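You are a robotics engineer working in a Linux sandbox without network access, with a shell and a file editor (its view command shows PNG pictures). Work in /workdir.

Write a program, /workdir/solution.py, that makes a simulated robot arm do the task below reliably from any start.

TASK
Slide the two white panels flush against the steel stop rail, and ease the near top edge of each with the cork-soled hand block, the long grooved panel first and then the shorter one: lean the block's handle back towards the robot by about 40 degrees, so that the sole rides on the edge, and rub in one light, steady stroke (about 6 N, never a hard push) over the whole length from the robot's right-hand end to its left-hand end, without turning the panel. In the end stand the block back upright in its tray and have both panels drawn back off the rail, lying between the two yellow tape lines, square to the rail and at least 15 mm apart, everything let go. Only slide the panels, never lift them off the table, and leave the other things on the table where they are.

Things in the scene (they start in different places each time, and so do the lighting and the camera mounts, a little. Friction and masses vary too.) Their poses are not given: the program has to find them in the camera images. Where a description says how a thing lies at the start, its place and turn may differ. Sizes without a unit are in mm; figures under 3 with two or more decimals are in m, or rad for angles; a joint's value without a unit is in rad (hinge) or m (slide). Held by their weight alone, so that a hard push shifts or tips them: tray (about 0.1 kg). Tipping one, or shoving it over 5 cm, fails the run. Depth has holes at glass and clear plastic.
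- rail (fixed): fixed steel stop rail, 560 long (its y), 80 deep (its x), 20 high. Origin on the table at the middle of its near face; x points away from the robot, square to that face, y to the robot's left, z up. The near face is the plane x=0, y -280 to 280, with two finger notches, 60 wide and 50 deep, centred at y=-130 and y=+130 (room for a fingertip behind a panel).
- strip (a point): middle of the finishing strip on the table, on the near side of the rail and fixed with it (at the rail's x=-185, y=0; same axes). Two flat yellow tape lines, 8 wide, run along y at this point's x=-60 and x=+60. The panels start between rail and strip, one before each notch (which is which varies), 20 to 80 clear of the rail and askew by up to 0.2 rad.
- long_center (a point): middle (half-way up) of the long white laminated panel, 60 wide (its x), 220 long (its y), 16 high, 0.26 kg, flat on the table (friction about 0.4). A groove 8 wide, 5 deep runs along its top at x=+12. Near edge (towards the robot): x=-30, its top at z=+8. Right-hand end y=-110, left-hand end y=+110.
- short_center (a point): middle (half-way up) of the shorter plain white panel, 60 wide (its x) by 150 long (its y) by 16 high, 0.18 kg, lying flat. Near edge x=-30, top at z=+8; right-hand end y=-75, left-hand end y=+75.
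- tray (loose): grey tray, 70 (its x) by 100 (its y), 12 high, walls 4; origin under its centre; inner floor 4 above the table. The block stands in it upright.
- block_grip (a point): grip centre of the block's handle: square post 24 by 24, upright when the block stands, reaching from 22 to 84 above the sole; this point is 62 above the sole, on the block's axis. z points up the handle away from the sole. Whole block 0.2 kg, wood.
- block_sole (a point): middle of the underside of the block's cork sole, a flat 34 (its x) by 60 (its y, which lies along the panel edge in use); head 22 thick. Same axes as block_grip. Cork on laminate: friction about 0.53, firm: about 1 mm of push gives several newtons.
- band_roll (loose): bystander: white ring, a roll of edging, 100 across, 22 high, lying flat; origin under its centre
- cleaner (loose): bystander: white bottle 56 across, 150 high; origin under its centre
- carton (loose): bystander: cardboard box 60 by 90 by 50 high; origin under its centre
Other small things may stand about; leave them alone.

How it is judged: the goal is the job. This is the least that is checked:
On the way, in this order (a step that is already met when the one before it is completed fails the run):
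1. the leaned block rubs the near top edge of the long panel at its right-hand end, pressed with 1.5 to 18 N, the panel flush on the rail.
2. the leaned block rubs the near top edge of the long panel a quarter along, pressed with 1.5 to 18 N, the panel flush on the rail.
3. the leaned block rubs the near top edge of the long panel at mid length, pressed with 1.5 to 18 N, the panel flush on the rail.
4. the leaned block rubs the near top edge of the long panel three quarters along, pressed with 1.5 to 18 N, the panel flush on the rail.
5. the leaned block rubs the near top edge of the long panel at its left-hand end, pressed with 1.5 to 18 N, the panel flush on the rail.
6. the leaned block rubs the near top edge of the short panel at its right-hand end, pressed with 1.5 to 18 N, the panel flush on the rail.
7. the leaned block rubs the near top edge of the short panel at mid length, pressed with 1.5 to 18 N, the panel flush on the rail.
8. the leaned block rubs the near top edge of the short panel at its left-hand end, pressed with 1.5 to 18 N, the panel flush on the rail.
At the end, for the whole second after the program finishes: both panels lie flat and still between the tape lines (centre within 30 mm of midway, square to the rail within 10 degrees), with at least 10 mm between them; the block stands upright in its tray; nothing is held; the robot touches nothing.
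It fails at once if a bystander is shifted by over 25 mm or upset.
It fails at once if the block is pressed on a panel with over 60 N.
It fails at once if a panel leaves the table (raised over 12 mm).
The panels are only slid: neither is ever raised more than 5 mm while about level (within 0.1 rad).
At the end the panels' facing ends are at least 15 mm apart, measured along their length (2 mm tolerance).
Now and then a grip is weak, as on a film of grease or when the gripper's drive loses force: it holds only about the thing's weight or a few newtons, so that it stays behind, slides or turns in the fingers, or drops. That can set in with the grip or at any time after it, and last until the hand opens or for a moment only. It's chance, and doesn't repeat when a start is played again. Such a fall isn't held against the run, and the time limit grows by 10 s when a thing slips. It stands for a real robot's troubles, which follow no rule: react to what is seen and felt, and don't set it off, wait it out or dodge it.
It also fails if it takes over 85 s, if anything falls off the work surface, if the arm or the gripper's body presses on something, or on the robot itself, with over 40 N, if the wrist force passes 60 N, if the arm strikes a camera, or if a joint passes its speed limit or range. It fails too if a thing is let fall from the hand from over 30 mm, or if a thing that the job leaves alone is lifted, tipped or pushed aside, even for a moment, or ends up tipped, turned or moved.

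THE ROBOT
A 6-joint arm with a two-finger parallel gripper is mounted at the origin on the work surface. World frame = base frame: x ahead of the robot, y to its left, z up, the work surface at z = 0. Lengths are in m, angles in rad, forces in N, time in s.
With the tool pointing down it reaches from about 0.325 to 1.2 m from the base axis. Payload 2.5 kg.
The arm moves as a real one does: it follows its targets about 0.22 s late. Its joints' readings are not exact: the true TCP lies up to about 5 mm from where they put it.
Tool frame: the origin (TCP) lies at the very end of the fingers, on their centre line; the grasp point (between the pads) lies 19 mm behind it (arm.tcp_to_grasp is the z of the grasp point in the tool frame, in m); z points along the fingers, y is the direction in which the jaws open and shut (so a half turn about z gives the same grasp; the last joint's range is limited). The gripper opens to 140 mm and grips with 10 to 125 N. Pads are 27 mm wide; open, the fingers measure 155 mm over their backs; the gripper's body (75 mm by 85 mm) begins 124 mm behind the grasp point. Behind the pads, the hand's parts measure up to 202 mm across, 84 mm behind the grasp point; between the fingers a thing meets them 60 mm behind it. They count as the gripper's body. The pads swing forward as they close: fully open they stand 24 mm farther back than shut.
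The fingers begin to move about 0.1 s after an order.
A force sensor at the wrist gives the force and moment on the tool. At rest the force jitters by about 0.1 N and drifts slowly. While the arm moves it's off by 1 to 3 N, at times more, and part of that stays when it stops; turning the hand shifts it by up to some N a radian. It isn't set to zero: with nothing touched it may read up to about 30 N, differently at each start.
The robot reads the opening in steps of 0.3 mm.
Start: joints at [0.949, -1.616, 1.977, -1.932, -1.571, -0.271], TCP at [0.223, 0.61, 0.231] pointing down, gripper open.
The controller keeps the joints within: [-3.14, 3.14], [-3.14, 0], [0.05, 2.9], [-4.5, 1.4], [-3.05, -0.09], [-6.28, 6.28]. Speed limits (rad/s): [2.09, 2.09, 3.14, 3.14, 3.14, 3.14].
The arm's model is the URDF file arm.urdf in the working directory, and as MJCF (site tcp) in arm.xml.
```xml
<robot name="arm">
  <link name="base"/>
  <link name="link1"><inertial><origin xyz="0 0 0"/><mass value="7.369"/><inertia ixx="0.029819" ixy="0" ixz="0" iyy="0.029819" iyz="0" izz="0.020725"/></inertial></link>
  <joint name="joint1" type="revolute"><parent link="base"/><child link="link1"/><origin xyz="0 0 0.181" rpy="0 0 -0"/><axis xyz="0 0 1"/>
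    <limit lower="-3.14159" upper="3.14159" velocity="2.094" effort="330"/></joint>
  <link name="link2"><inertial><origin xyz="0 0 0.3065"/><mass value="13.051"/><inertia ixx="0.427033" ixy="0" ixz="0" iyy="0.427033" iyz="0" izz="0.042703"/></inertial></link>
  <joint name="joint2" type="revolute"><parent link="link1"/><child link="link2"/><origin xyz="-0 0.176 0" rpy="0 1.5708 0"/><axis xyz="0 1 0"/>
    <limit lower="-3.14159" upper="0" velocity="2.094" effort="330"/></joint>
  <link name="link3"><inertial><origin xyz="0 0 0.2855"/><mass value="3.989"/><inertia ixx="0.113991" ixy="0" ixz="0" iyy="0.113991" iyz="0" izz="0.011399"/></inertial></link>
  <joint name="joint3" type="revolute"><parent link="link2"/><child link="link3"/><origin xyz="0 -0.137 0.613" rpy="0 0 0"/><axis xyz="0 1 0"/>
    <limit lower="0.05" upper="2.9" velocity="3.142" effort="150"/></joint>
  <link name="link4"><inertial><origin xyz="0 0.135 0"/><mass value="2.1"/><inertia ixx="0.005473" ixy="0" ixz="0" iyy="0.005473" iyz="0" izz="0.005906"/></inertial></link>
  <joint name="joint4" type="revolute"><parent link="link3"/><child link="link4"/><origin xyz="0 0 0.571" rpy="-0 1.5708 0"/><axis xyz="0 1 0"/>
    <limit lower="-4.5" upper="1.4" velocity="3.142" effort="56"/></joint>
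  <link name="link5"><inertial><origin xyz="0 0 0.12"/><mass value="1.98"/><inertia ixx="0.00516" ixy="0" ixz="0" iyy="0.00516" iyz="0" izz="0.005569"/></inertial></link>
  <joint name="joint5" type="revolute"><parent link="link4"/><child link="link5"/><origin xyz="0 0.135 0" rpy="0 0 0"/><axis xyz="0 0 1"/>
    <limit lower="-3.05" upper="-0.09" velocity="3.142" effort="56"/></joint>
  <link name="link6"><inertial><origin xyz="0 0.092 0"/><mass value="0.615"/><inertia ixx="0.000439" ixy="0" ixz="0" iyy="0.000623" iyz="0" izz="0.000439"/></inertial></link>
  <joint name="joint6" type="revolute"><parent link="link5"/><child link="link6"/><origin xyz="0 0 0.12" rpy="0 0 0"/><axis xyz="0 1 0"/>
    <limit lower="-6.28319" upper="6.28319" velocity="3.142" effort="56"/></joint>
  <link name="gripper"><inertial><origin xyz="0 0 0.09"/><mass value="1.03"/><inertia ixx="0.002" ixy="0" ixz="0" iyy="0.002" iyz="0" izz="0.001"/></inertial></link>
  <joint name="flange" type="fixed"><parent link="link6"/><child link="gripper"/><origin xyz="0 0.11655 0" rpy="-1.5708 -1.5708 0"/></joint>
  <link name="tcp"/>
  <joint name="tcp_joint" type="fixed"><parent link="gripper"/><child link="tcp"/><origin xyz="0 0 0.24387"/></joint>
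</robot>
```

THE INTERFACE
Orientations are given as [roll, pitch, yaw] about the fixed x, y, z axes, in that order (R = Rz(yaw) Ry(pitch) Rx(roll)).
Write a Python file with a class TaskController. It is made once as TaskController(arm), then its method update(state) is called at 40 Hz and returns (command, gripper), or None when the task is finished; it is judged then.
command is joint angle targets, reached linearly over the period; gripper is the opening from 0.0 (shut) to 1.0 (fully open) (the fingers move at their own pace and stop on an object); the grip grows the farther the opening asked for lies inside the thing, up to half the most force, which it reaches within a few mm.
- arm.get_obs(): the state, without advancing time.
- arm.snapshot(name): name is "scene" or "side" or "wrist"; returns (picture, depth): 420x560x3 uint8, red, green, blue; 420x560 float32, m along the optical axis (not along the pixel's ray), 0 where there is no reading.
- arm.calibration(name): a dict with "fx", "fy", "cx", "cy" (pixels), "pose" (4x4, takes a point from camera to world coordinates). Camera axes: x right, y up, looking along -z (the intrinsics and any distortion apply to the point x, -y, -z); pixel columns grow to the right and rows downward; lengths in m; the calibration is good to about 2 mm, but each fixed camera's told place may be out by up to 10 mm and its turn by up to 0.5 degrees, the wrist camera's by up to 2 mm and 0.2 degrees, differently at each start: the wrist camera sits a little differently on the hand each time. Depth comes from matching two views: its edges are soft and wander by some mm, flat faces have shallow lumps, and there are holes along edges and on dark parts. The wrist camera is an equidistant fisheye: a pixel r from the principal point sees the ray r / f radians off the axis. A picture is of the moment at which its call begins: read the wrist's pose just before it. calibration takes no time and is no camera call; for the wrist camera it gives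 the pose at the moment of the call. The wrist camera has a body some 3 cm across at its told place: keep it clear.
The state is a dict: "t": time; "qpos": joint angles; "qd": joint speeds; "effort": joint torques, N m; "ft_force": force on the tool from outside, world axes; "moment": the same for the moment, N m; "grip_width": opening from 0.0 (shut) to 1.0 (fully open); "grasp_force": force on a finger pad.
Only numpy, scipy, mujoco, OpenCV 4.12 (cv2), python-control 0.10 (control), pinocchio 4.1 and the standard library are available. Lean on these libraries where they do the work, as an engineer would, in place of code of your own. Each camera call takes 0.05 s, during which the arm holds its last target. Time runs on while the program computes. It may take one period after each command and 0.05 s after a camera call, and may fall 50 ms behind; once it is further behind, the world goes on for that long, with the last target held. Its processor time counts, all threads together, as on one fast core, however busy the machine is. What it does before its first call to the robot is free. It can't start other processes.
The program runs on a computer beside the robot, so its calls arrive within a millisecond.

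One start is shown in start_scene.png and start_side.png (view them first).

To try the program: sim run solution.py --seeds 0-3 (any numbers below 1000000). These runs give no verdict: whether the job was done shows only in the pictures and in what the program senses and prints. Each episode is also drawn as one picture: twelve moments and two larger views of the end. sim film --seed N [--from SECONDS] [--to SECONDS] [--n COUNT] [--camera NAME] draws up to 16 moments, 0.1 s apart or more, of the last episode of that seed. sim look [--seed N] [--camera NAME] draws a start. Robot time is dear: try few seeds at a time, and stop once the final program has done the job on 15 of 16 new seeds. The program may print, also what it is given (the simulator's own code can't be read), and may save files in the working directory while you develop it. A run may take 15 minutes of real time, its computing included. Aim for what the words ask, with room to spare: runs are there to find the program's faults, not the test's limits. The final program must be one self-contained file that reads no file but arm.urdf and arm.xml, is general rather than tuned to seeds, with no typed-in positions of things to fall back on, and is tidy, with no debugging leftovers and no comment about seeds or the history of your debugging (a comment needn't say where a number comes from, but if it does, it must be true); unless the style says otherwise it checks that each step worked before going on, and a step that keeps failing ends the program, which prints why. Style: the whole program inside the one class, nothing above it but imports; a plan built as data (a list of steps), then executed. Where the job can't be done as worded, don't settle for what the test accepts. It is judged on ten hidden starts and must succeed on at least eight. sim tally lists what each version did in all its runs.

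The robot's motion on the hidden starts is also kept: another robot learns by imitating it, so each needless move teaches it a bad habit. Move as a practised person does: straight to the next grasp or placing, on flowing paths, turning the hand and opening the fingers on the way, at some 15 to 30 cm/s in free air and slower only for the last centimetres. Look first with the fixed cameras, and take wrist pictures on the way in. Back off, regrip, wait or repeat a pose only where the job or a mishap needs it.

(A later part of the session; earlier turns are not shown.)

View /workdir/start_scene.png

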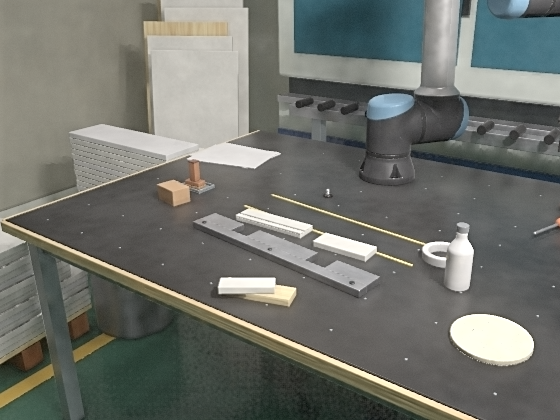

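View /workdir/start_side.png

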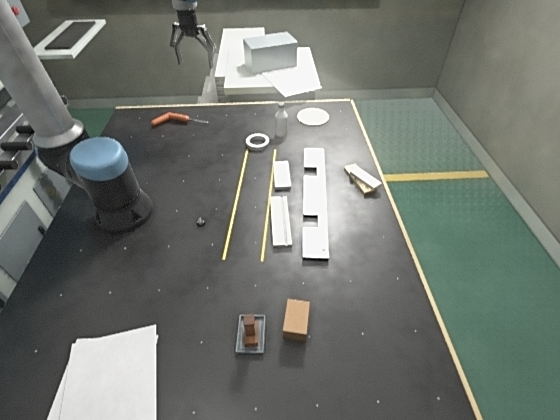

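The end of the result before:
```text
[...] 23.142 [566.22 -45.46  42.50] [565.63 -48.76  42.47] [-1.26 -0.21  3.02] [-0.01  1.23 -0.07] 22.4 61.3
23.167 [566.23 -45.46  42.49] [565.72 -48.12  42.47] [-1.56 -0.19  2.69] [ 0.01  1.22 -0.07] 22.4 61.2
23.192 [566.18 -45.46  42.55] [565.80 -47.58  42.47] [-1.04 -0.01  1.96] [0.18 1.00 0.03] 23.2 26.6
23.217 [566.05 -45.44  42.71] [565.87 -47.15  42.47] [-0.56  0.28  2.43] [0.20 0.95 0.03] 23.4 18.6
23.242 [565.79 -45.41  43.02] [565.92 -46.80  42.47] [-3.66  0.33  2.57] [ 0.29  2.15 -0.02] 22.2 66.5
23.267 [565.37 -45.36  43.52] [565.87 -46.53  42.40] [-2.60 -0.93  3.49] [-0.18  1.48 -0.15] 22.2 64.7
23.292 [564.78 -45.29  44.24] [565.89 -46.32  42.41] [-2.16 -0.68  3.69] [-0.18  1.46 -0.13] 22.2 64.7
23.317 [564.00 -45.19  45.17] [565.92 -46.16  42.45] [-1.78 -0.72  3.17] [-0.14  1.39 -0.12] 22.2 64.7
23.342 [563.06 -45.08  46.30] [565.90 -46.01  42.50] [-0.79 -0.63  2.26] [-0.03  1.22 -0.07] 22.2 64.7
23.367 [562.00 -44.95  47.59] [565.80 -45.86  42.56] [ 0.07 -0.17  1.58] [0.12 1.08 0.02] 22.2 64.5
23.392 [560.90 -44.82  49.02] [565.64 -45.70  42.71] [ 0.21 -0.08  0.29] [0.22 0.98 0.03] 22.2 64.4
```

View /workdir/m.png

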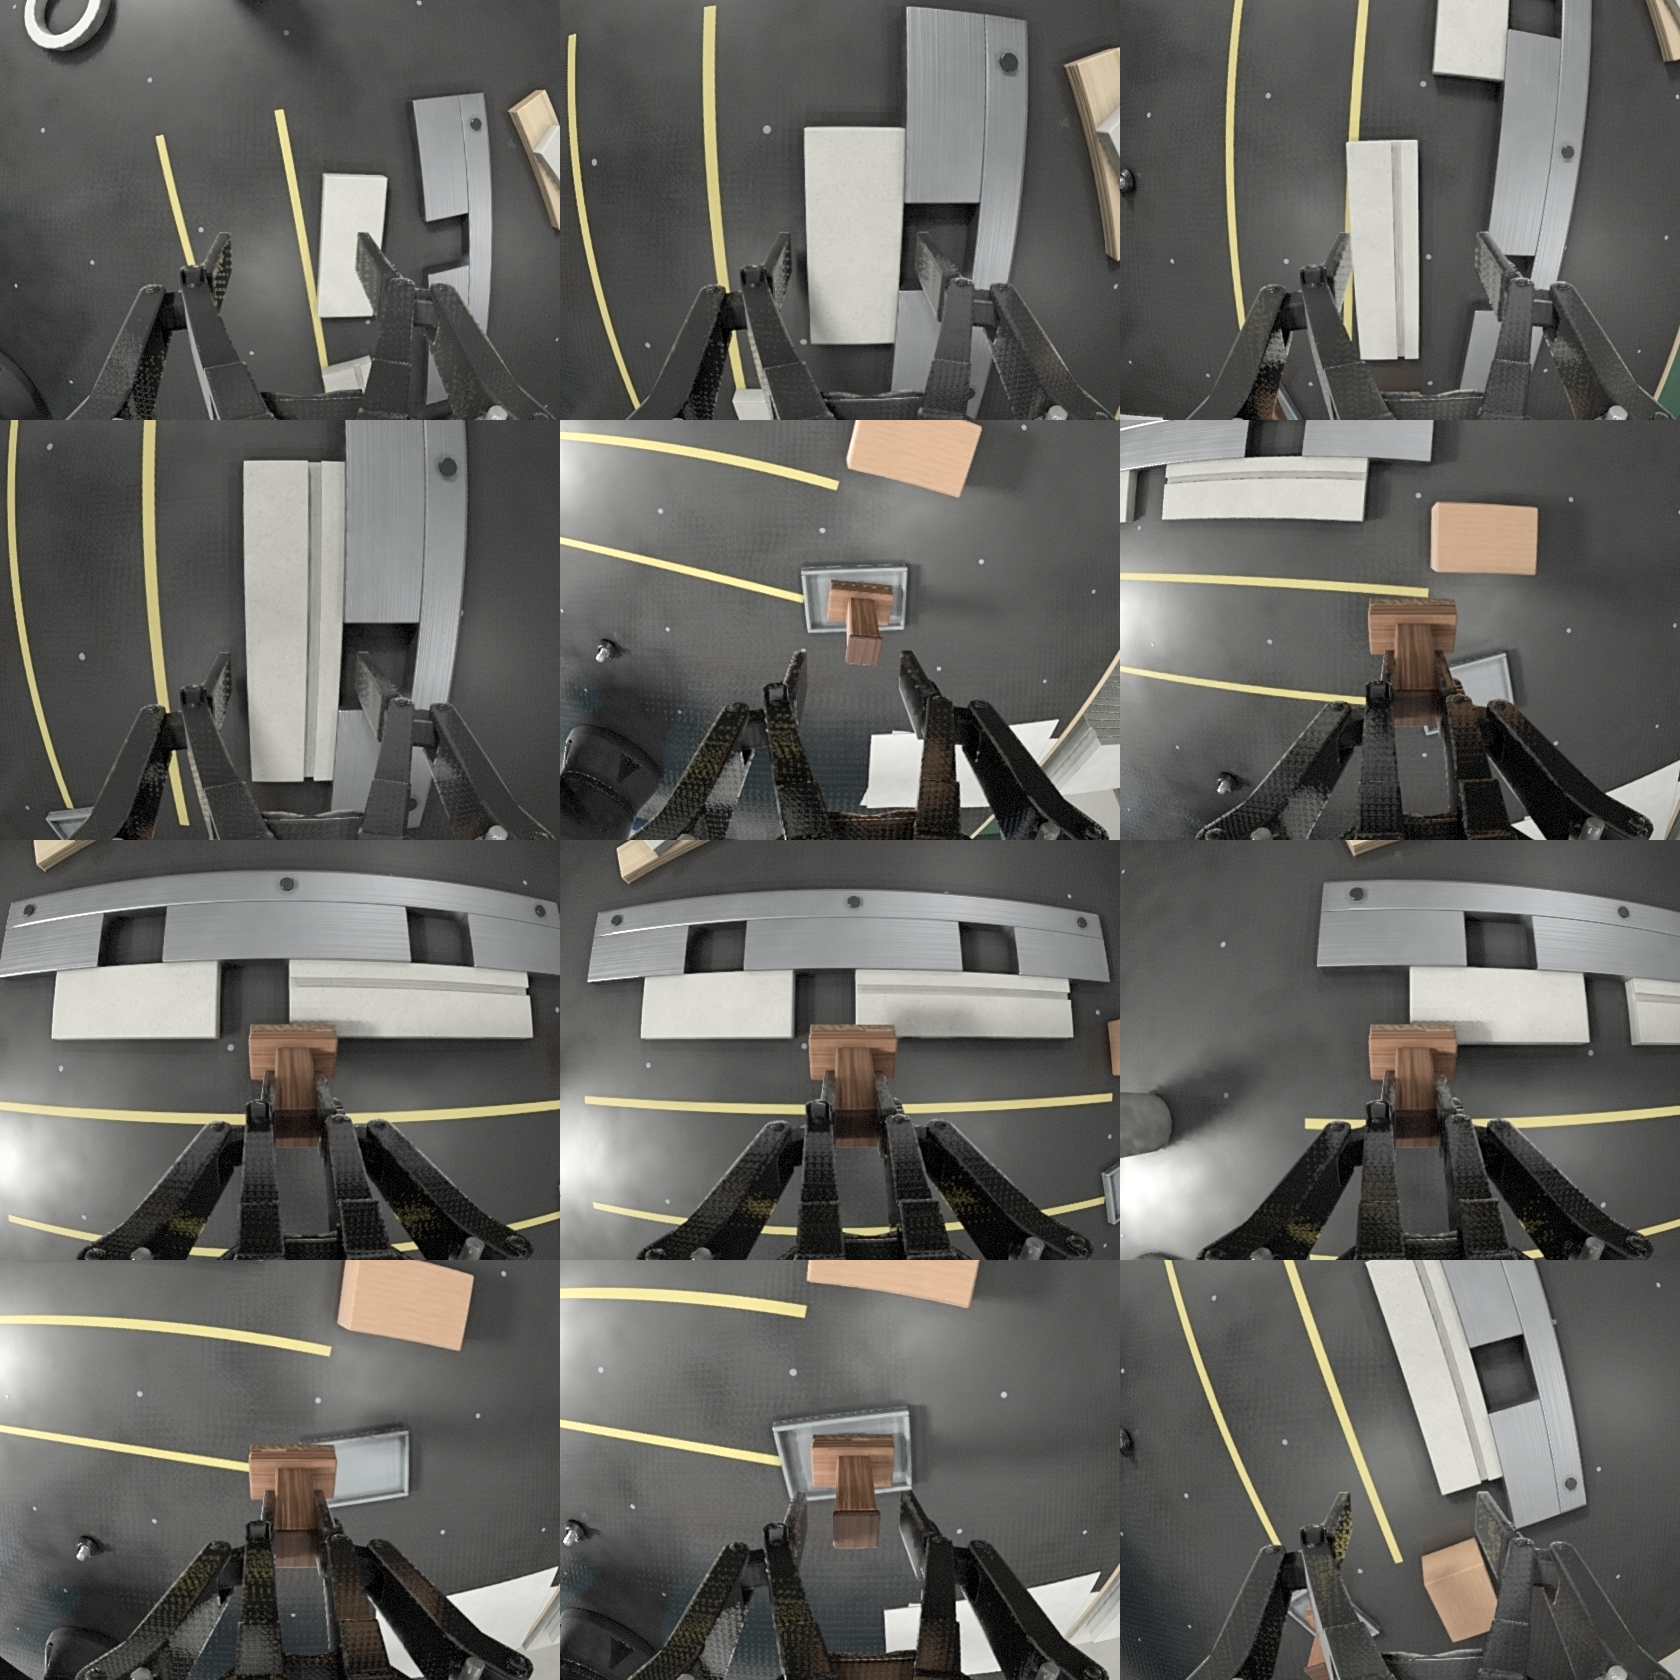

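```bash
cd /workdir; python3 - <<'E'
s=open('solution.py').read()
def rep(a,b):
    global s
    assert s.count(a)==1,(s.count(a),a)
    s=s.replace(a,b)
def between(a,b,new):
    global s
    i=s.index(a);j=s.index(b,i) if b else len(s)
    s=s[:i]+new+s[j:]
rep("import os\nfrom collections import Counter, deque\n","from collections import Counter, deque\nfrom itertools import product\n")
between('        folder = ','        self.model =','')
rep("TRIES = 4","TRIES = 5")
between("    # How the job is done.","    def __init__(self, arm)",'''    # How the job is done.
    FAST, RISE, NEAR, SLIDE, RUB, CREEP = 0.28, 0.18, 0.12, 0.11, 0.05, 0.004  # m/s
    TURN = 1.1                   # rad/s
    PANEL_OPEN, BLOCK_OPEN, BLOCK_SHUT = 0.080, 0.060, 0.012
    PANEL_SQUEEZE = 14.0         # N
    TIP_HEIGHT = 0.004           # of the TCP at a panel; the parted fingers end some mm higher
    OUTER_END = 0.222            # how far from the rail's middle a panel may reach
    FLUSH = 0.0035               # the largest gap to the rail that the camera may report
    LEAN = np.radians(40)
    GRIP_TILT = np.radians(-22)  # leaves the arm room to lean the block close to its base
    SOLE_SHIFT = 0.002           # the edge rides this far below the sole's middle, sparing the table
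    PRESS = 6.0                  # N
    REGRIP = (("stow_block",), ("take_block",))

''')
rep('''        self.job = None

''','''        self.zero = np.zeros(3)
        self.goal = None
        self.job = None

''')
rep('''                yield from getattr(self, step[0])(*step[1:])
''','''                for _ in getattr(self, step[0])(*step[1:]):
                    yield
                    self.watch()
''')
rep('''    def note(self, *a):''','''    def watch(self):
        """Breaks off any step when the block leaves the hand or the hand runs into something."""
        if self.held is not None and self.width() < self.HANDLE - 0.007:
            self.block = self.frame(self.hand()) * self.held
            self.held = None
            raise self.Mishap("the block has left the fingers", ("find_block",))
        if self.guarded and np.linalg.norm(self.force()) > 30.0:
            self.guarded = False
            self.restart(self.hand())
            raise self.Mishap("the hand ran into something", ("back_off",))

    def note(self, *a):''')
rep("        self.zero = np.zeros(3)\n","        self.zero = None     # what the force sensor reads with nothing touched\n        self.guarded = True\n")
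rep('''            self.opening = self.SPAN
            self.restart(self.hand())
''','''            self.opening = self.SPAN
            self.restart(self.pose(self.tool(self.joints)))
            self.tare()
''')
between("    def seat_panel","    def draw_panel",'''    def seat_panel(self, name):
        """Slides a panel square, and on until it is felt to meet the rail."""
        yield from self.grip_panel(name)
        ahead = self.direction(self.place["rail"][2])
        gap = -self.WIDTH / 2 - self.on_rail(name)[0]
        for short, speed in ((0.014, self.SLIDE), (0.004, 0.05), (0.001, 0.012)):
            yield from self.move(self.panel_goal(name, -self.WIDTH / 2 - min(short, gap)), speed, self.keep_flat)
        met = yield from self.feel(ahead, 0.008, 4.5)
        self.note("seat", met, (self.hand() - self.panel_goal(name, -self.WIDTH / 2)) * 1000)
        yield from self.release_panel(name)
        if not met or self.rail_gap(name) > self.FLUSH:
            raise self.Mishap("the panel is not flush on the rail")

''')
rep("self.SLIDE * 1.3, self.keep_flat)\n        yield from self.settle(0.003)","0.15, self.keep_flat)\n        yield from self.settle(0.004, self.keep_flat)")
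between("    def grip_panel","    # ------------------------------------------------------ poses",'''    def take_block(self):
        """Grips the block by its handle, lifts it, and checks that it came along."""
        if self.held is not None:
            return
        self.opening = self.BLOCK_OPEN
        yield from self.travel(self.handle_grip(), 0.10)
        yield from self.move(self.goal - 0.015 * self.UP, self.NEAR)
        self.see_block()
        yield from self.descend(self.handle_grip())
        yield from self.pinch(self.HANDLE, self.BLOCK_SHUT)
        self.note("gripped", self.width(), self.state["grasp_force"], self.force())
        if abs(self.width() - self.HANDLE) > 0.005:
            yield from self.let_go(self.BLOCK_OPEN, 0.08)
            raise self.Mishap("the fingers did not close on the handle")
        self.held = self.between_pads(self.frame(self.hand()).inverse() * self.block)
        yield from self.move(self.goal + 0.055 * self.UP, self.NEAR)
        if self.see_held(self.look_around(self.block.translation)) > 0.008:
            raise self.Mishap("the block slipped on being lifted", ("stow_block",))

    def ease_edge(self, name):
        """One stroke of the leaned block along a panel's near top edge, from right to left."""
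        yield from self.take_block()
        self.check_grip(name)
        end = self.LENGTH[name] / 2 - 0.002
        if np.linalg.norm(self.rub_pose(name, -end, 0.012)[:3] - self.goal[:3]) > 0.09:
            yield from self.travel(self.rub_pose(name, -end, 0.012), 0.035)
            yield from self.move(self.goal - 0.01 * self.UP, self.NEAR)
            self.see_held(self.see_panel(name))
            self.check_grip(name)
        self.check_flush(name)
        start = self.rub_pose(name, -end, 0.0)
        into = start - self.rub_pose(name, -end, 1.0)
        yield from self.move(start - 0.012 * into, self.NEAR)
        yield from self.move(start - 0.003 * into, 0.03)
        yield from self.settle(0.001)
        self.tare(5)
        steady = yield from self.feel(into, 0.009, 2.0)
        self.note("touch", steady, (self.hand() - start) @ into * 1000)
        if steady:
            steady = yield from self.rub(self.rub_pose(name, end, 0.0) - start, into)
        before = self.on_rail(name)[1]
        yield from self.move(self.goal - 0.012 * into, 0.05)
        view = self.see_panel(name)
        for other in self.LENGTH.keys() - {name}:
            self.fit_flat(view, [other], 0.001)
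        slip = self.see_held(view)
        if not steady:
            raise self.Mishap("the sole did not bear steadily on the edge", *self.REGRIP * bool(slip > 0.002))
        if slip > 0.007:
            raise self.Mishap("the block turned in the fingers during the stroke", *self.REGRIP)
        self.check_flush(name)
        if self.on_rail(name)[1] - before > 0.015:
            raise self.Mishap("the panel was dragged along with the block")

    def stow_block(self):
        """Stands the block upright in its tray."""
        if self.held is None and self.stowed():
            return
        yield from self.take_block()
        yield from self.travel(self.tray_pose(), 0.055)
        yield from self.move(self.goal - 0.015 * self.UP * (self.goal[2] > self.tray_pose()[2] + 0.04), self.NEAR)
        view = self.look_around(self.place["tray"])
        self.see_held(view)
        self.note("tray", self.fit_flat(view, ["tray"], 0.0015), self.place["tray"])
        met = (yield from self.lower(self.tray_pose() + 0.002 * self.UP, 5.0)) \\
            or (yield from self.feel(-self.UP, 0.010, 2.5))
        self.note("down", met, (self.hand() - self.tray_pose()) * 1000)
        self.block = self.frame(self.hand()) * self.held
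        if self.block.translation[2] > self.floor["tray"] + 0.025:
            yield from self.back_off()
            raise self.Mishap("the block met something above the tray")
        self.held = None
        yield from self.let_go(self.BLOCK_OPEN, 0.085)
        self.see_block()
        if not self.stowed():
            raise self.Mishap("the block does not stand upright in its tray")

    def find_block(self):
        """Goes up to where the wrist camera can see what has become of a lost block."""
        self.restart(self.hand())
        yield from self.move(np.r_[self.goal[:2], max(self.goal[2], 0.13), self.goal[3:]], self.RISE)
        self.opening = self.BLOCK_OPEN
        yield from self.move(np.r_[self.goal[:2], max(self.goal[2], 0.16), self.goal[3], 0.0], self.NEAR)
        yield from self.settle(0.003)
        self.see_block()

    def back_off(self):
        """Withdraws upwards after a bump, leaving any panel where it lies."""
        if self.held is None:
            yield from self.let_go(max(self.opening, self.width() + 0.015), 0.05)
        else:
            yield from self.move(self.goal + 0.04 * self.UP, self.NEAR)
        self.guarded = True

    # -------------------------------------------------------- parts of steps

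    def grip_panel(self, name):
        self.opening = self.PANEL_OPEN
        yield from self.travel(self.panel_grip(name), 0.10)
        yield from self.move(self.goal - 0.01 * self.UP, self.RISE)
        self.see_panel(name)
        yield from self.descend(self.panel_grip(name))
        yield from self.pinch(self.WIDTH, self.WIDTH - 0.004, self.PANEL_SQUEEZE)
        self.note("gripped", self.width(), self.opening, self.state["grasp_force"], self.force())
        if abs(self.width() - self.WIDTH) > 0.005 or self.width() < self.opening + 0.0002:
            yield from self.let_go(self.PANEL_OPEN, 0.06)
            raise self.Mishap("the fingers did not close on the panel")

    def release_panel(self, name):
        """Lets go, and looks at the panel while the hand rises."""
        hand = self.hand()
        self.place[name] = np.r_[(hand - self.grip_offset(name) * self.direction(hand[3]))[:2], hand[3] - np.pi / 2]
        yield from self.let_go(self.PANEL_OPEN, 0.06)
        self.see_panel(name)

    def rub(self, stroke, into):
        """Carries the touching sole along the stroke under force control; returns whether it bore steadily."""
        touch = self.hand()
        record = []
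        self.nudge(0.0002 * into)

        def press():
            error = self.PRESS + self.force(2) @ into[:3]
            change = error - (record[-1] if record else error)
            self.nudge(into * (0.00028 * error * self.DT + 0.00003 * change))
            record.append(error)
            lost = len(record) > 20 and min(record[-8:]) > self.PRESS - 1.5
            return lost or error < -11.0 or (self.hand() - touch) @ into > 0.005

        for _ in range(30):
            press()
            yield
            if len(record) > 4 and record[-1] < 1.5:
                break
        ease = 0.006 / np.linalg.norm(stroke)
        broken = (yield from self.move(self.goal + ease * stroke, self.RUB / 2.5, press)) \\
            or (yield from self.move(self.goal + (1 - 2 * ease) * stroke, self.RUB, press)) \\
            or (yield from self.move(self.goal + ease * stroke, self.RUB / 2, press)) \\
            or (yield from self.settle(0.005, press))
        forces = self.PRESS - np.array(record[4:])
        self.note("stroke", broken, forces.min(), forces.mean(), forces.max(), (self.hand() - touch) @ into * 1000)
        return not broken

    def check_grip(self, name):
        """The block must sit so that the hand can lean it along the whole edge."""
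        pads = self.held.actInv(np.array([0.0, 0.0, self.arm.tcp_to_grasp / 2]))
        pose = self.rub_pose(name, 0.0, 0.012)
        if self.held.rotation[1, 1] > -0.9 or not 0.035 < pads[2] < 0.075 or not -0.45 < pose[4] < 0.47:
            raise self.Mishap("the block sits badly in the fingers", *self.REGRIP)

    def check_flush(self, name):
        if self.rail_gap(name) > self.FLUSH:
            raise self.Mishap("the panel has come off the rail", ("stow_block",), ("seat_panel", name))

    def stowed(self):
        x, y = self.to_local(self.place["tray"], self.block.translation[:2])
        return self.block.rotation[2, 2] > 0.997 and abs(x) < 0.016 and abs(y) < 0.018

''')
between("    def handle_grip","    def rub_pose",'''    def handle_grip(self):
        """The hand pose for gripping the handle, whether the block stands or lies."""
        turn = self.block.rotation
        if turn[2, 2] > 0.8:
            pose = np.r_[self.block.act(np.array([0.0, 0.0, self.GRIP_HEIGHT])),
                         self.wrap(np.arctan2(turn[1, 0], turn[0, 0]), np.pi), self.GRIP_TILT]
            pose[:3] -= self.arm.tcp_to_grasp * self.frame(pose).rotation[:, 2]
            return pose
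        # Leaning the hand towards the handle's end halves the turn it needs to stand the block up.
        towards_head = np.arctan2(-turn[1, 2], -turn[0, 2])
        heading = self.wrap(towards_head, np.pi)
        for tilt in np.radians([40, 30, 20, 10]):
            pose = np.r_[self.block.act(np.array([0.0, 0.0, 0.055])), heading, tilt * np.cos(heading - towards_head)]
            pose[2] = max(pose[2] - 0.004, self.floor["block"] + 0.003 + self.PAD_WIDTH / 2 * np.sin(tilt))
            if self.reachable(pose):
                break
        return pose

    def between_pads(self, block):
        """How closing pads square up the handle, given the block's pose in the tool frame."""
        turn = block.rotation
        if turn[1, 1] > 0:
            turn = turn @ np.diag([-1.0, -1.0, 1.0])
        across = turn[:, np.argmax(np.abs(turn[1, :2]))]
        turn = pin.Quaternion.FromTwoVectors(across, np.array([0.0, np.sign(across[1]), 0.0])).matrix() @ turn
        grip = np.array([0.0, 0.0, self.GRIP_HEIGHT])
        return pin.SE3(turn, block.act(grip) * [1, 0, 1] - turn @ grip)

    def tray_pose(self):
        """The hand pose that stands the held block in the middle of the tray, with the least turning."""
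        x, y, yaw = self.place["tray"]
        sole = np.array([x, y, self.floor["tray"] + self.TRAY_FLOOR])
        poses = [self.carry_pose(pin.SE3(pin.rpy.rpyToMatrix(0.0, 0.0, yaw + half), sole)) for half in (0.0, np.pi)]
        poses.sort(key=lambda pose: abs(pose[3] - self.goal[3]))
        return next(filter(self.reachable, poses), poses[0])

''')
between("    def travel","    def feel",'''    def travel(self, target, above):
        """Goes to a point above the target, passing over whatever stands on the way."""
        if np.linalg.norm(target[:2] - self.goal[:2]) < 0.02 and self.held is not None \\
                and np.abs(target - self.goal)[3:].max() < 0.4:
            return
        share = np.linspace(0.0, 0.95, 20)
        path = self.goal + share[:, None] * (target - self.goal)
        things = self.obstacles
        if self.held is None:
            things = np.vstack([things, np.r_[self.block.translation[:2], 0.085]])
        reach = np.linalg.norm(things[:, None, :2] - path[:, :2], axis=2)
        clear = np.max(things[:, 2:] + 0.025 - 2 * np.maximum(reach - 0.08, 0), axis=0, initial=0.04)
        if self.held is not None:
            corners = np.array(list(product((-0.017, 0.017), (-0.03, 0.03), (0.0, 0.022))))
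            corners = corners @ self.held.rotation.T + self.held.translation
            clear -= [min(0.0, (corners @ self.frame(pose).rotation[2]).min()) for pose in path]
        hover = target + max(above, clear.max() - target[2]) * self.UP
        rise = np.max((clear - share * hover[2]) / (1 - share)) - self.goal[2]
        if rise > 0:
            yield from self.move(self.goal + rise * self.UP, self.RISE)
        way = hover - self.goal
        yield from self.move(hover - way * 0.04 / max(0.04, np.linalg.norm(way[:3])), self.FAST)
        yield from self.move(hover, self.RISE)

    def lower(self, target, force):
        """Comes down on the target, slowing for the last centimetres; returns whether it was stopped short."""
        self.tare()

        def bumped():
            return self.force()[2] > force

        drop = max(self.goal[2] - target[2], 0.0)
        hit = (yield from self.move(target + 0.6 * drop * self.UP, 0.15, bumped)) \\
            or (yield from self.move(target + min(0.018, 0.5 * drop) * self.UP, self.NEAR, bumped)) \\
            or (yield from self.move(target, 0.05, bumped)) \\
            or (yield from self.settle(0.0012, bumped))
        if hit:
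            self.restart(self.hand())
        else:
            self.tare(4)
        return hit

    def descend(self, target):
        if (yield from self.lower(target, 8.0)):
            yield from self.back_off()
            raise self.Mishap("the fingers bumped into something on the way down")

''')
between("    def keep_flat","    def nudge",'''    def keep_flat(self):
        """Follows the table with a gripped panel, neither lifting it nor bearing down."""
        self.nudge(self.UP * np.clip(0.0001 * (self.force(2)[2] - 1.0), -0.0003, 0.003) * self.DT)

    def pinch(self, size, narrowest, squeeze=np.inf):
        """Closes the fingers on a thing, gently from where they meet it, up to a force or an opening."""
        self.opening = size + 0.002
        for _ in range(30):
            yield
            if self.width() < size + 0.014:
                break
        while self.opening > narrowest and self.state["grasp_force"] < squeeze / 3:
            self.opening = max(narrowest, self.opening - (0.012 if np.isfinite(squeeze) else 0.05) * self.DT)
            yield
        for _ in range(4):
            yield

    def let_go(self, opening, rise):
        """Opens the fingers and, once they are off the thing, rises."""
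        self.opening = opening
        start = self.width()
        for _ in range(40):
            yield
            if self.width() > min(start + 0.003, opening - 0.002):
                break
        yield from self.move(self.goal + rise * self.UP, self.RISE)

''')
rep('''        return self.pose(self.tool(np.array(self.state["qpos"])))
''','''        pose = self.pose(self.tool(np.array(self.state["qpos"])))
        pose[3] = self.goal[3] + self.wrap(pose[3] - self.goal[3], 2 * np.pi)
        return pose

    def reachable(self, pose):
        """Whether the arm can take a pose without folding up on itself."""
        joints = self.solve(pose, self.joints, 25)
        return joints[2] < 2.72 and np.linalg.norm(self.tool(joints).translation - pose[:3]) < 0.001
''')
rep('''    def level(self''','''    def look_around(self, spot):
        """A wrist picture, levelled on the table around a spot."""
        view = self.look("wrist")
        view.reach = np.linalg.norm(view.points[:, :2] - spot[:2], axis=1)
        self.level(view, view.reach < 0.18)
        return view

    def level(self''')
rep('''        view = self.look("wrist")
        self.level(view, np.linalg.norm(view.points[:, :2] - self.place[name][:2], axis=1) < 0.18)
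''','''        view = self.look_around(self.place[name])
''')
rep('''        if not posts:
            raise self.Mishap("cannot find the block")
''','''        if not posts:
            return None
''')
rep('''        self.block = self.find_handle(view)
''','''        self.block = self.find_handle(view)
        if self.block is None:
            raise self.Mishap("cannot find the block")
''')
between("    def fit_block",None,'''    def fit_block(self, view, points, guess, free):
        """Moves the block along its free axes (x, y, z, then turns about them) onto the points.

        Returns the share of the points that lie on its faces towards the camera, and its pose.
        """
        if len(points) < 60:
            return 0.0, guess
        points = points[::1 + len(points) // 400]
        pivot = pin.SE3(np.eye(3), np.array([0.0, 0.0, 0.04]))

        def moved(values):
            change = np.zeros(6)
            change[free] = values
            return guess * pivot * pin.SE3(pin.exp3(20 * change[3:]), change[:3]) * pivot.inverse()

        fit = least_squares(lambda values: np.r_[self.block_distance(moved(values), points), 0.1 * values],
                            np.zeros(len(free)), x_scale=0.01, loss="soft_l1", f_scale=0.001,
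                            xtol=1e-3, ftol=1e-3, max_nfev=25)
        pose = moved(fit.x)
        facing = self.block_distance(pose, points + 0.02 * (view.eye - points)) > -0.001
        return np.mean((np.abs(fit.fun[:len(points)]) < 0.0025) & facing), pose

    def see_block(self):
        """Measures the free block, standing or fallen, and the tray if that is in view."""
        view = self.look_around(self.block.translation)
        share, pose = self.fit_standing(view)
        if share < 0.8:
            share, pose = self.fit_fallen(view)
        self.note("block", share, pose.translation, pose.rotation[:, 2], pin.rpy.matrixToRpy(pose.rotation)[2])
        if share < 0.6:
            raise self.Mishap("cannot make out the block")
        self.block = pose
        self.floor["block"] = view.plane @ np.r_[pose.translation[:2], 1.0]
        if "tray" not in self.place:
            self.place["tray"] = np.r_[pose.translation[:2], pin.rpy.matrixToRpy(pose.rotation)[2]]
        if np.linalg.norm(self.place["tray"][:2] - pose.translation[:2]) < 0.1:
            self.fit_flat(view, ["tray"], 0.004)
            self.note("tray", self.fit_flat(view, ["tray"], 0.0015), self.place["tray"])

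    def fit_standing(self, view):
        guess = self.find_handle(view)
        if guess is None:
            return 0.0, self.block
        near = np.linalg.norm(view.points[:, :2] - guess.translation[:2], axis=1) < 0.04
        points = view.points[view.valid & near & (view.height > 0.021) & (view.height < 0.11)]
        head = points[points[:, 2] < guess.translation[2] + 0.03, :2] - guess.translation[:2]
        if len(head) > 20:
            length = np.linalg.eigh(head.T @ head)[1][:, 1]
            guess.rotation = pin.rpy.rpyToMatrix(0.0, 0.0, self.wrap(np.arctan2(-length[0], length[1]), np.pi))
        return self.fit_block(view, points, guess, [0, 1, 2, 5])

    def fit_fallen(self, view):
        """Tries the block on either side and either way round on each wooden patch nearby."""
        wood = view.solid & (view.reach < 0.25) & (view.height > 0.006) & (view.height < 0.12) & (view.red > 14)
        joined = cv2.dilate(wood.reshape(view.shape).astype(np.uint8), np.ones((5, 5), np.uint8))
        labels = cv2.connectedComponents(joined)[1].ravel()[wood]
        sizes = np.bincount(labels)
        fits = [(0.0, self.block)]
        for label in [label for label in np.argsort(-sizes)[:3] if sizes[label] > 150]:
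            points = view.points[wood][labels == label]
            axis = np.linalg.eigh(np.cov(points.T))[1][:, 2]
            for sense, roll in product((1, -1), (0.0, np.pi / 2)):
                x, y, z = sense * axis
                turn = pin.rpy.rpyToMatrix(0.0, np.arccos(z), np.arctan2(y, x)) @ pin.rpy.rpyToMatrix(0.0, 0.0, roll)
                guess = pin.SE3(turn, points.mean(axis=0) - [0.0, 0.0, 0.012] - 0.038 * turn[:, 2])
                fits.append(self.fit_block(view, points, guess, list(range(6))))
        return max(fits, key=lambda fit: fit[0])

    def see_held(self, view):
        """Measures how the block sits in the fingers; returns how far its sole has slipped since last seen."""
        local = (view.points - view.tool.translation) @ view.tool.rotation
        points = view.points[view.solid & (view.height > 0.024) & (np.abs(local[:, 1]) < 0.034)
                             & (np.linalg.norm(local, axis=1) < 0.1)]
        free = [0, 2, 4] if abs(self.held.rotation[1, 1]) > 0.7 else [1, 2, 3]
        pads = pin.SE3(np.eye(3), np.array([0.0, 0.0, self.arm.tcp_to_grasp]))
        best = (0.0, None)
        for swing, slide in product((0.0, -0.5, 0.5, -1.0), (0.0, 0.025)):
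            guess = view.tool * pads * pin.SE3(pin.rpy.rpyToMatrix(0.0, swing, 0.0), np.zeros(3)) * pads.inverse() \\
                * self.held * pin.SE3(np.eye(3), np.array([0.0, 0.0, -slide]))
            best = max(best, self.fit_block(view, points, guess, free), key=lambda fit: fit[0])
            if best[0] > 0.9:
                break
        if best[0] < 0.4:
            raise self.Mishap("cannot make out the block in the fingers")
        held = view.tool.inverse() * best[1]
        change = self.held.inverse() * held
        self.note("held", len(points), best[0], change.translation * 1000, np.degrees(pin.log3(change.rotation)))
        self.held = held
        return np.linalg.norm(change.translation)
''')
open('solution.py','w').write(s)
E
cat > dev/sum.sh <<'E'
cd /workdir; for s in $(awk '/LOG/{print $2}' dev/last.txt); do echo "== $s"; python3 -c "
import pickle,sys,re
log,p,n=pickle.load(open('data/r_$s.pkl','rb'))
print('\n'.join(x for x in n if re.search(r'$1',x)))"; done
E
sh dev/go.sh 1-2; sh dev/sum.sh .; python3 dev/pl.py $(awk '/LOG/{print $2;exit}' dev/last.txt) | tail -1
```

View /workdir/p.png

```text
seed 1: ran (51.39 s, 0.44 s of it while the program computed)
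  peaks (forces smoothed over 0.04 s; joint_speed as a share of its limit): {'wrist_N': 12.55, 'joint_speed': 0.25}
  printed:
    Done after 50.0 s.
    LOG 766
seed 2: ran (49.81 s, 0.36 s of it while the program computed)
  peaks (forces smoothed over 0.04 s; joint_speed as a share of its limit): {'wrist_N': 10.1, 'joint_speed': 0.28}
  printed:
    Done after 48.5 s.
    LOG 235
seed 1 drawn, picture: /workdir/pics/film_25_1.png
seed 2 drawn, picture: /workdir/pics/film_25_2.png
2 run
== 766
0.00 step ('survey',)
0.03 search rail (1.4792057, array([0.72 , 0.025, 0.12 ]))
0.03 search long (1.5543199, array([ 0.645, -0.125,  0.06 ]))
0.03 search short (1.5177711, array([0.61, 0.14, 0.12]))
0.03 survey {'rail': array([0.7171, 0.0233, 0.1077]), 'long': array([ 0.6444, -0.1294,  0.0603]), 'short': array([0.6067, 0.1374, 0.1172])} [ 0.4506 -0.522   0.0003]
0.03 step ('seat_panel', 'short')
2.84 see short 0.0009 0.0000 [0.7136 0.0252 0.1046] [-0.099   0.1269  0.0167] -0.0059 [-0.0056 -0.0027]
4.82 gripped 0.0590 0.0581 21.2395 [-1.7584  0.5066  6.7878]
6.72 seat True [ 0.8985  0.0878  0.0031  0.0778 -0.0951]
7.19 see short 0.0019 0.0017 [0.7143 0.0257 0.1104] [-0.0312  0.1306 -0.0012] -0.0051 [-0.0055 -0.0027]
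7.19 step ('seat_panel', 'long')
8.49 see long 0.0011 0.0012 [0.7132 0.0262 0.1046] [-0.0897 -0.1446 -0.0365] -0.0057 [-0.0061 -0.0009]
10.49 gripped 0.0590 0.0581 21.2387 [-1.3011  1.2209  7.4096]
12.44 seat True [ 1.2629  0.0724  0.0362  0.0909 -0.1694]
12.92 see long 0.0127 0.0050 [0.7145 0.0266 0.1058] [-0.0315 -0.1112 -0.0037] -0.0052 [-0.006  -0.0009]
12.92 step ('take_block',)
14.99 block 0.9826 [ 0.4437 -0.5121 -0.0008] [0. 0. 1.] -0.1362
14.99 tray 0.0000 [ 0.4457 -0.5064 -0.2279]
16.99 gripped 0.0224 61.0181 [0.0958 0.3203 4.1942]
17.47 held 1342 1.0000 [ 0.2983 -0.      0.6157] [-0.      0.5054 -0.    ]
17.47 step ('ease_edge', 'long')
19.14 see long 0.0011 0.0010 [0.7139 0.0316 0.1054] [-0.0316 -0.111   0.0009] -0.0066 [-0.0052  0.0026]
19.14 held 1336 1.0000 [-0.0236  0.     -0.0643] [-0.     -0.0598 -0.    ]
21.39 touch True -0.5825
26.37 stroke False 4.0601 6.1724 7.9375 -0.1707
26.62 see long 0.0009 0.0021 [0.7134 0.0299 0.1081] [-0.0317 -0.1112  0.0026] -0.0064 [-0.0059  0.0003]
26.62 held 1294 1.0000 [-0.0743  0.     -0.0128] [-0.      0.1596  0.    ]
26.62 step ('ease_edge', 'short')
28.97 touch True -0.1076
32.52 stroke False 4.2267 5.7524 7.4708 0.3132
32.77 see short 0.0040 0.0027 [0.714  0.0286 0.1073] [-0.0315  0.1305  0.0006] -0.0062 [-0.0052 -0.0018]
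32.77 held 1289 1.0000 [ 0.0659 -0.     -0.0279] [-0.     -0.1164  0.    ]
32.77 step ('stow_block',)
35.87 held 1345 1.0000 [ 0.011  -0.      0.0674] [-0.     -0.0023  0.    ]
35.87 tray 0.0000 [ 0.4464 -0.5054 -0.2158]
37.52 down True [-0.0155  0.0826  0.7881  0.0216 -0.0936]
38.12 block 0.9972 [ 0.4474 -0.5041 -0.0003] [0. 0. 1.] -0.2194
38.12 tray 0.0000 [ 0.4469 -0.505  -0.2262]
38.12 step ('draw_panel', 'long')
40.07 see long 0.0024 0.0000 [0.7129 0.0265 0.1056] [-0.0308 -0.1108  0.0014] -0.0060 [-0.0059  0.    ]
42.12 gripped 0.0590 0.0584 18.0058 [-1.043   0.5409  4.0078]
44.07 see long 0.0032 0.0009 [0.7134 0.0269 0.1083] [-0.1862 -0.1113 -0.003 ] -0.0048 [-0.006   0.0003]
44.07 drawn -0.1862 -0.1113 -0.0030
44.07 step ('draw_panel', 'short')
45.37 see short 0.0010 0.0018 [0.7132 0.0252 0.1066] [-0.0306  0.1313 -0.003 ] -0.0061 [-0.006  -0.0019]
47.37 gripped 0.0590 0.0581 21.2517 [-1.5155  0.239   5.6508]
49.34 see short 0.0000 0.0009 [0.7135 0.0259 0.1083] [-0.1856  0.1305 -0.0023] -0.0048 [-0.0059 -0.002 ]
49.34 drawn -0.1856 0.1305 -0.0023
== 235
0.00 step ('survey',)
0.03 search rail (1.5363301, array([ 0.665,  0.08 , -0.09 ]))
0.03 search long (1.4738283, array([ 0.555, -0.03 , -0.24 ]))
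0.03 search short (1.488628, array([ 0.59 ,  0.225, -0.24 ]))
0.03 survey {'rail': array([ 0.6642,  0.0749, -0.0982]), 'long': array([ 0.5531, -0.0384, -0.261 ]), 'short': array([ 0.5904,  0.2208, -0.2157])} [ 0.5554 -0.4134  0.0007]
0.03 step ('seat_panel', 'short')
2.56 see short 0.0009 0.0000 [ 0.6518  0.0624 -0.1033] [-0.0872  0.136  -0.1397] -0.0044 [-0.0026 -0.0029]
4.61 gripped 0.0590 0.0581 20.7236 [-1.0933 -0.1873  5.0624]
6.18 seat True [ 0.1467 -0.0004 -0.1321  0.0918 -0.0283]
6.66 see short 0.0031 0.0011 [ 0.6529  0.0622 -0.0995] [-0.031   0.1309  0.0008] -0.0043 [-0.0031 -0.0022]
6.66 step ('seat_panel', 'long')
7.91 see long 0.0012 0.0012 [ 0.6525  0.064  -0.106 ] [-0.0993 -0.1261 -0.1718] -0.0042 [-0.0035 -0.0004]
9.91 gripped 0.0590 0.0581 20.8581 [-1.6111  0.4906  5.6727]
11.61 seat True [ 0.2128 -0.0361  0.0033  0.1114 -0.1194]
12.08 see long 0.0117 0.0010 [ 0.6533  0.0636 -0.1013] [-0.0314 -0.1115 -0.0022] -0.0042 [-0.0037 -0.    ]
12.08 step ('take_block',)
13.71 block 0.9776 [ 0.5413 -0.4142  0.0003] [0. 0. 1.] 0.2317
13.71 tray 0.0217 [ 0.5379 -0.4123  0.2727]
15.71 gripped 0.0224 61.0230 [0.3824 0.7104 4.0337]
16.18 held 1317 1.0000 [-0.1777 -0.      0.1317] [-0.      0.5327  0.    ]
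16.18 step ('ease_edge', 'long')
17.41 see long 0.0038 0.0017 [ 0.6514  0.0665 -0.1025] [-0.0308 -0.1113 -0.002 ] -0.0051 [-0.0045  0.0009]
17.41 held 1309 1.0000 [-0.0044 -0.      0.0083] [-0.    -0.077  0.   ]
19.73 touch True 0.7185
24.71 stroke False 4.1268 6.3347 8.1330 -0.3815
24.96 see long 0.0047 0.0022 [ 0.6512  0.0658 -0.1003] [-0.0318 -0.1119  0.0031] -0.0049 [-0.0048 -0.0018]
24.96 held 1268 1.0000 [-0.0726 -0.      0.0336] [-0.    0.06  0.  ]
24.96 step ('ease_edge', 'short')
27.31 touch True 0.0157
30.88 stroke False 4.3887 5.8283 7.5734 0.2551
31.13 see short 0.0010 0.0000 [ 0.651   0.0642 -0.1009] [-0.0315  0.1306  0.0038] -0.0048 [-0.0038 -0.0041]
31.13 held 1288 1.0000 [ 0.0931  0.     -0.0441] [-0.     -0.0216 -0.    ]
31.13 step ('stow_block',)
34.33 held 1313 1.0000 [-0.0108  0.     -0.0233] [-0.     -0.0743 -0.    ]
34.33 tray 0.0000 [ 0.5378 -0.4121  0.2725]
36.43 down True [-0.0319  0.0747 -0.057   0.0139 -0.0368]
37.03 block 0.9780 [ 0.5385 -0.412   0.0005] [0. 0. 1.] 0.2787
37.03 tray 0.0000 [ 0.538  -0.4124  0.2809]
37.03 step ('draw_panel', 'long')
38.53 see long 0.0021 0.0012 [ 0.6523  0.0635 -0.1034] [-0.0301 -0.1099  0.0027] -0.0042 [-0.0032 -0.0001]
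40.61 gripped 0.0590 0.0581 20.8019 [-1.195   0.3685  6.0017]
42.58 see long 0.0000 0.0009 [ 0.6526  0.0637 -0.1011] [-0.184  -0.1113 -0.0046] -0.0038 [-0.0039  0.0007]
42.58 drawn -0.1840 -0.1113 -0.0046
42.58 step ('draw_panel', 'short')
43.88 see short 0.0030 0.0000 [ 0.6521  0.0625 -0.1038] [-0.0304  0.1306 -0.0019] -0.0047 [-0.0033 -0.0015]
45.88 gripped 0.0590 0.0581 20.8698 [-2.7674 -0.2512  6.6965]
47.86 see short 0.0009 0.0000 [ 0.6515  0.0623 -0.0997] [-0.1826  0.1318  0.0003] -0.0040 [-0.0033 -0.0022]
47.86 drawn -0.1826 0.1318 0.0003
slow ticks [(0.0, 0.826), (2.8, 0.067), (7.2, 0.072), (8.5, 0.068), (12.9, 0.067), (15.0, 0.073), (19.1, 0.083), (26.6, 0.085), (32.8, 0.081), (38.1, 0.068), (44.1, 0.084), (45.4, 0.072), (49.3, 0.074)]
```

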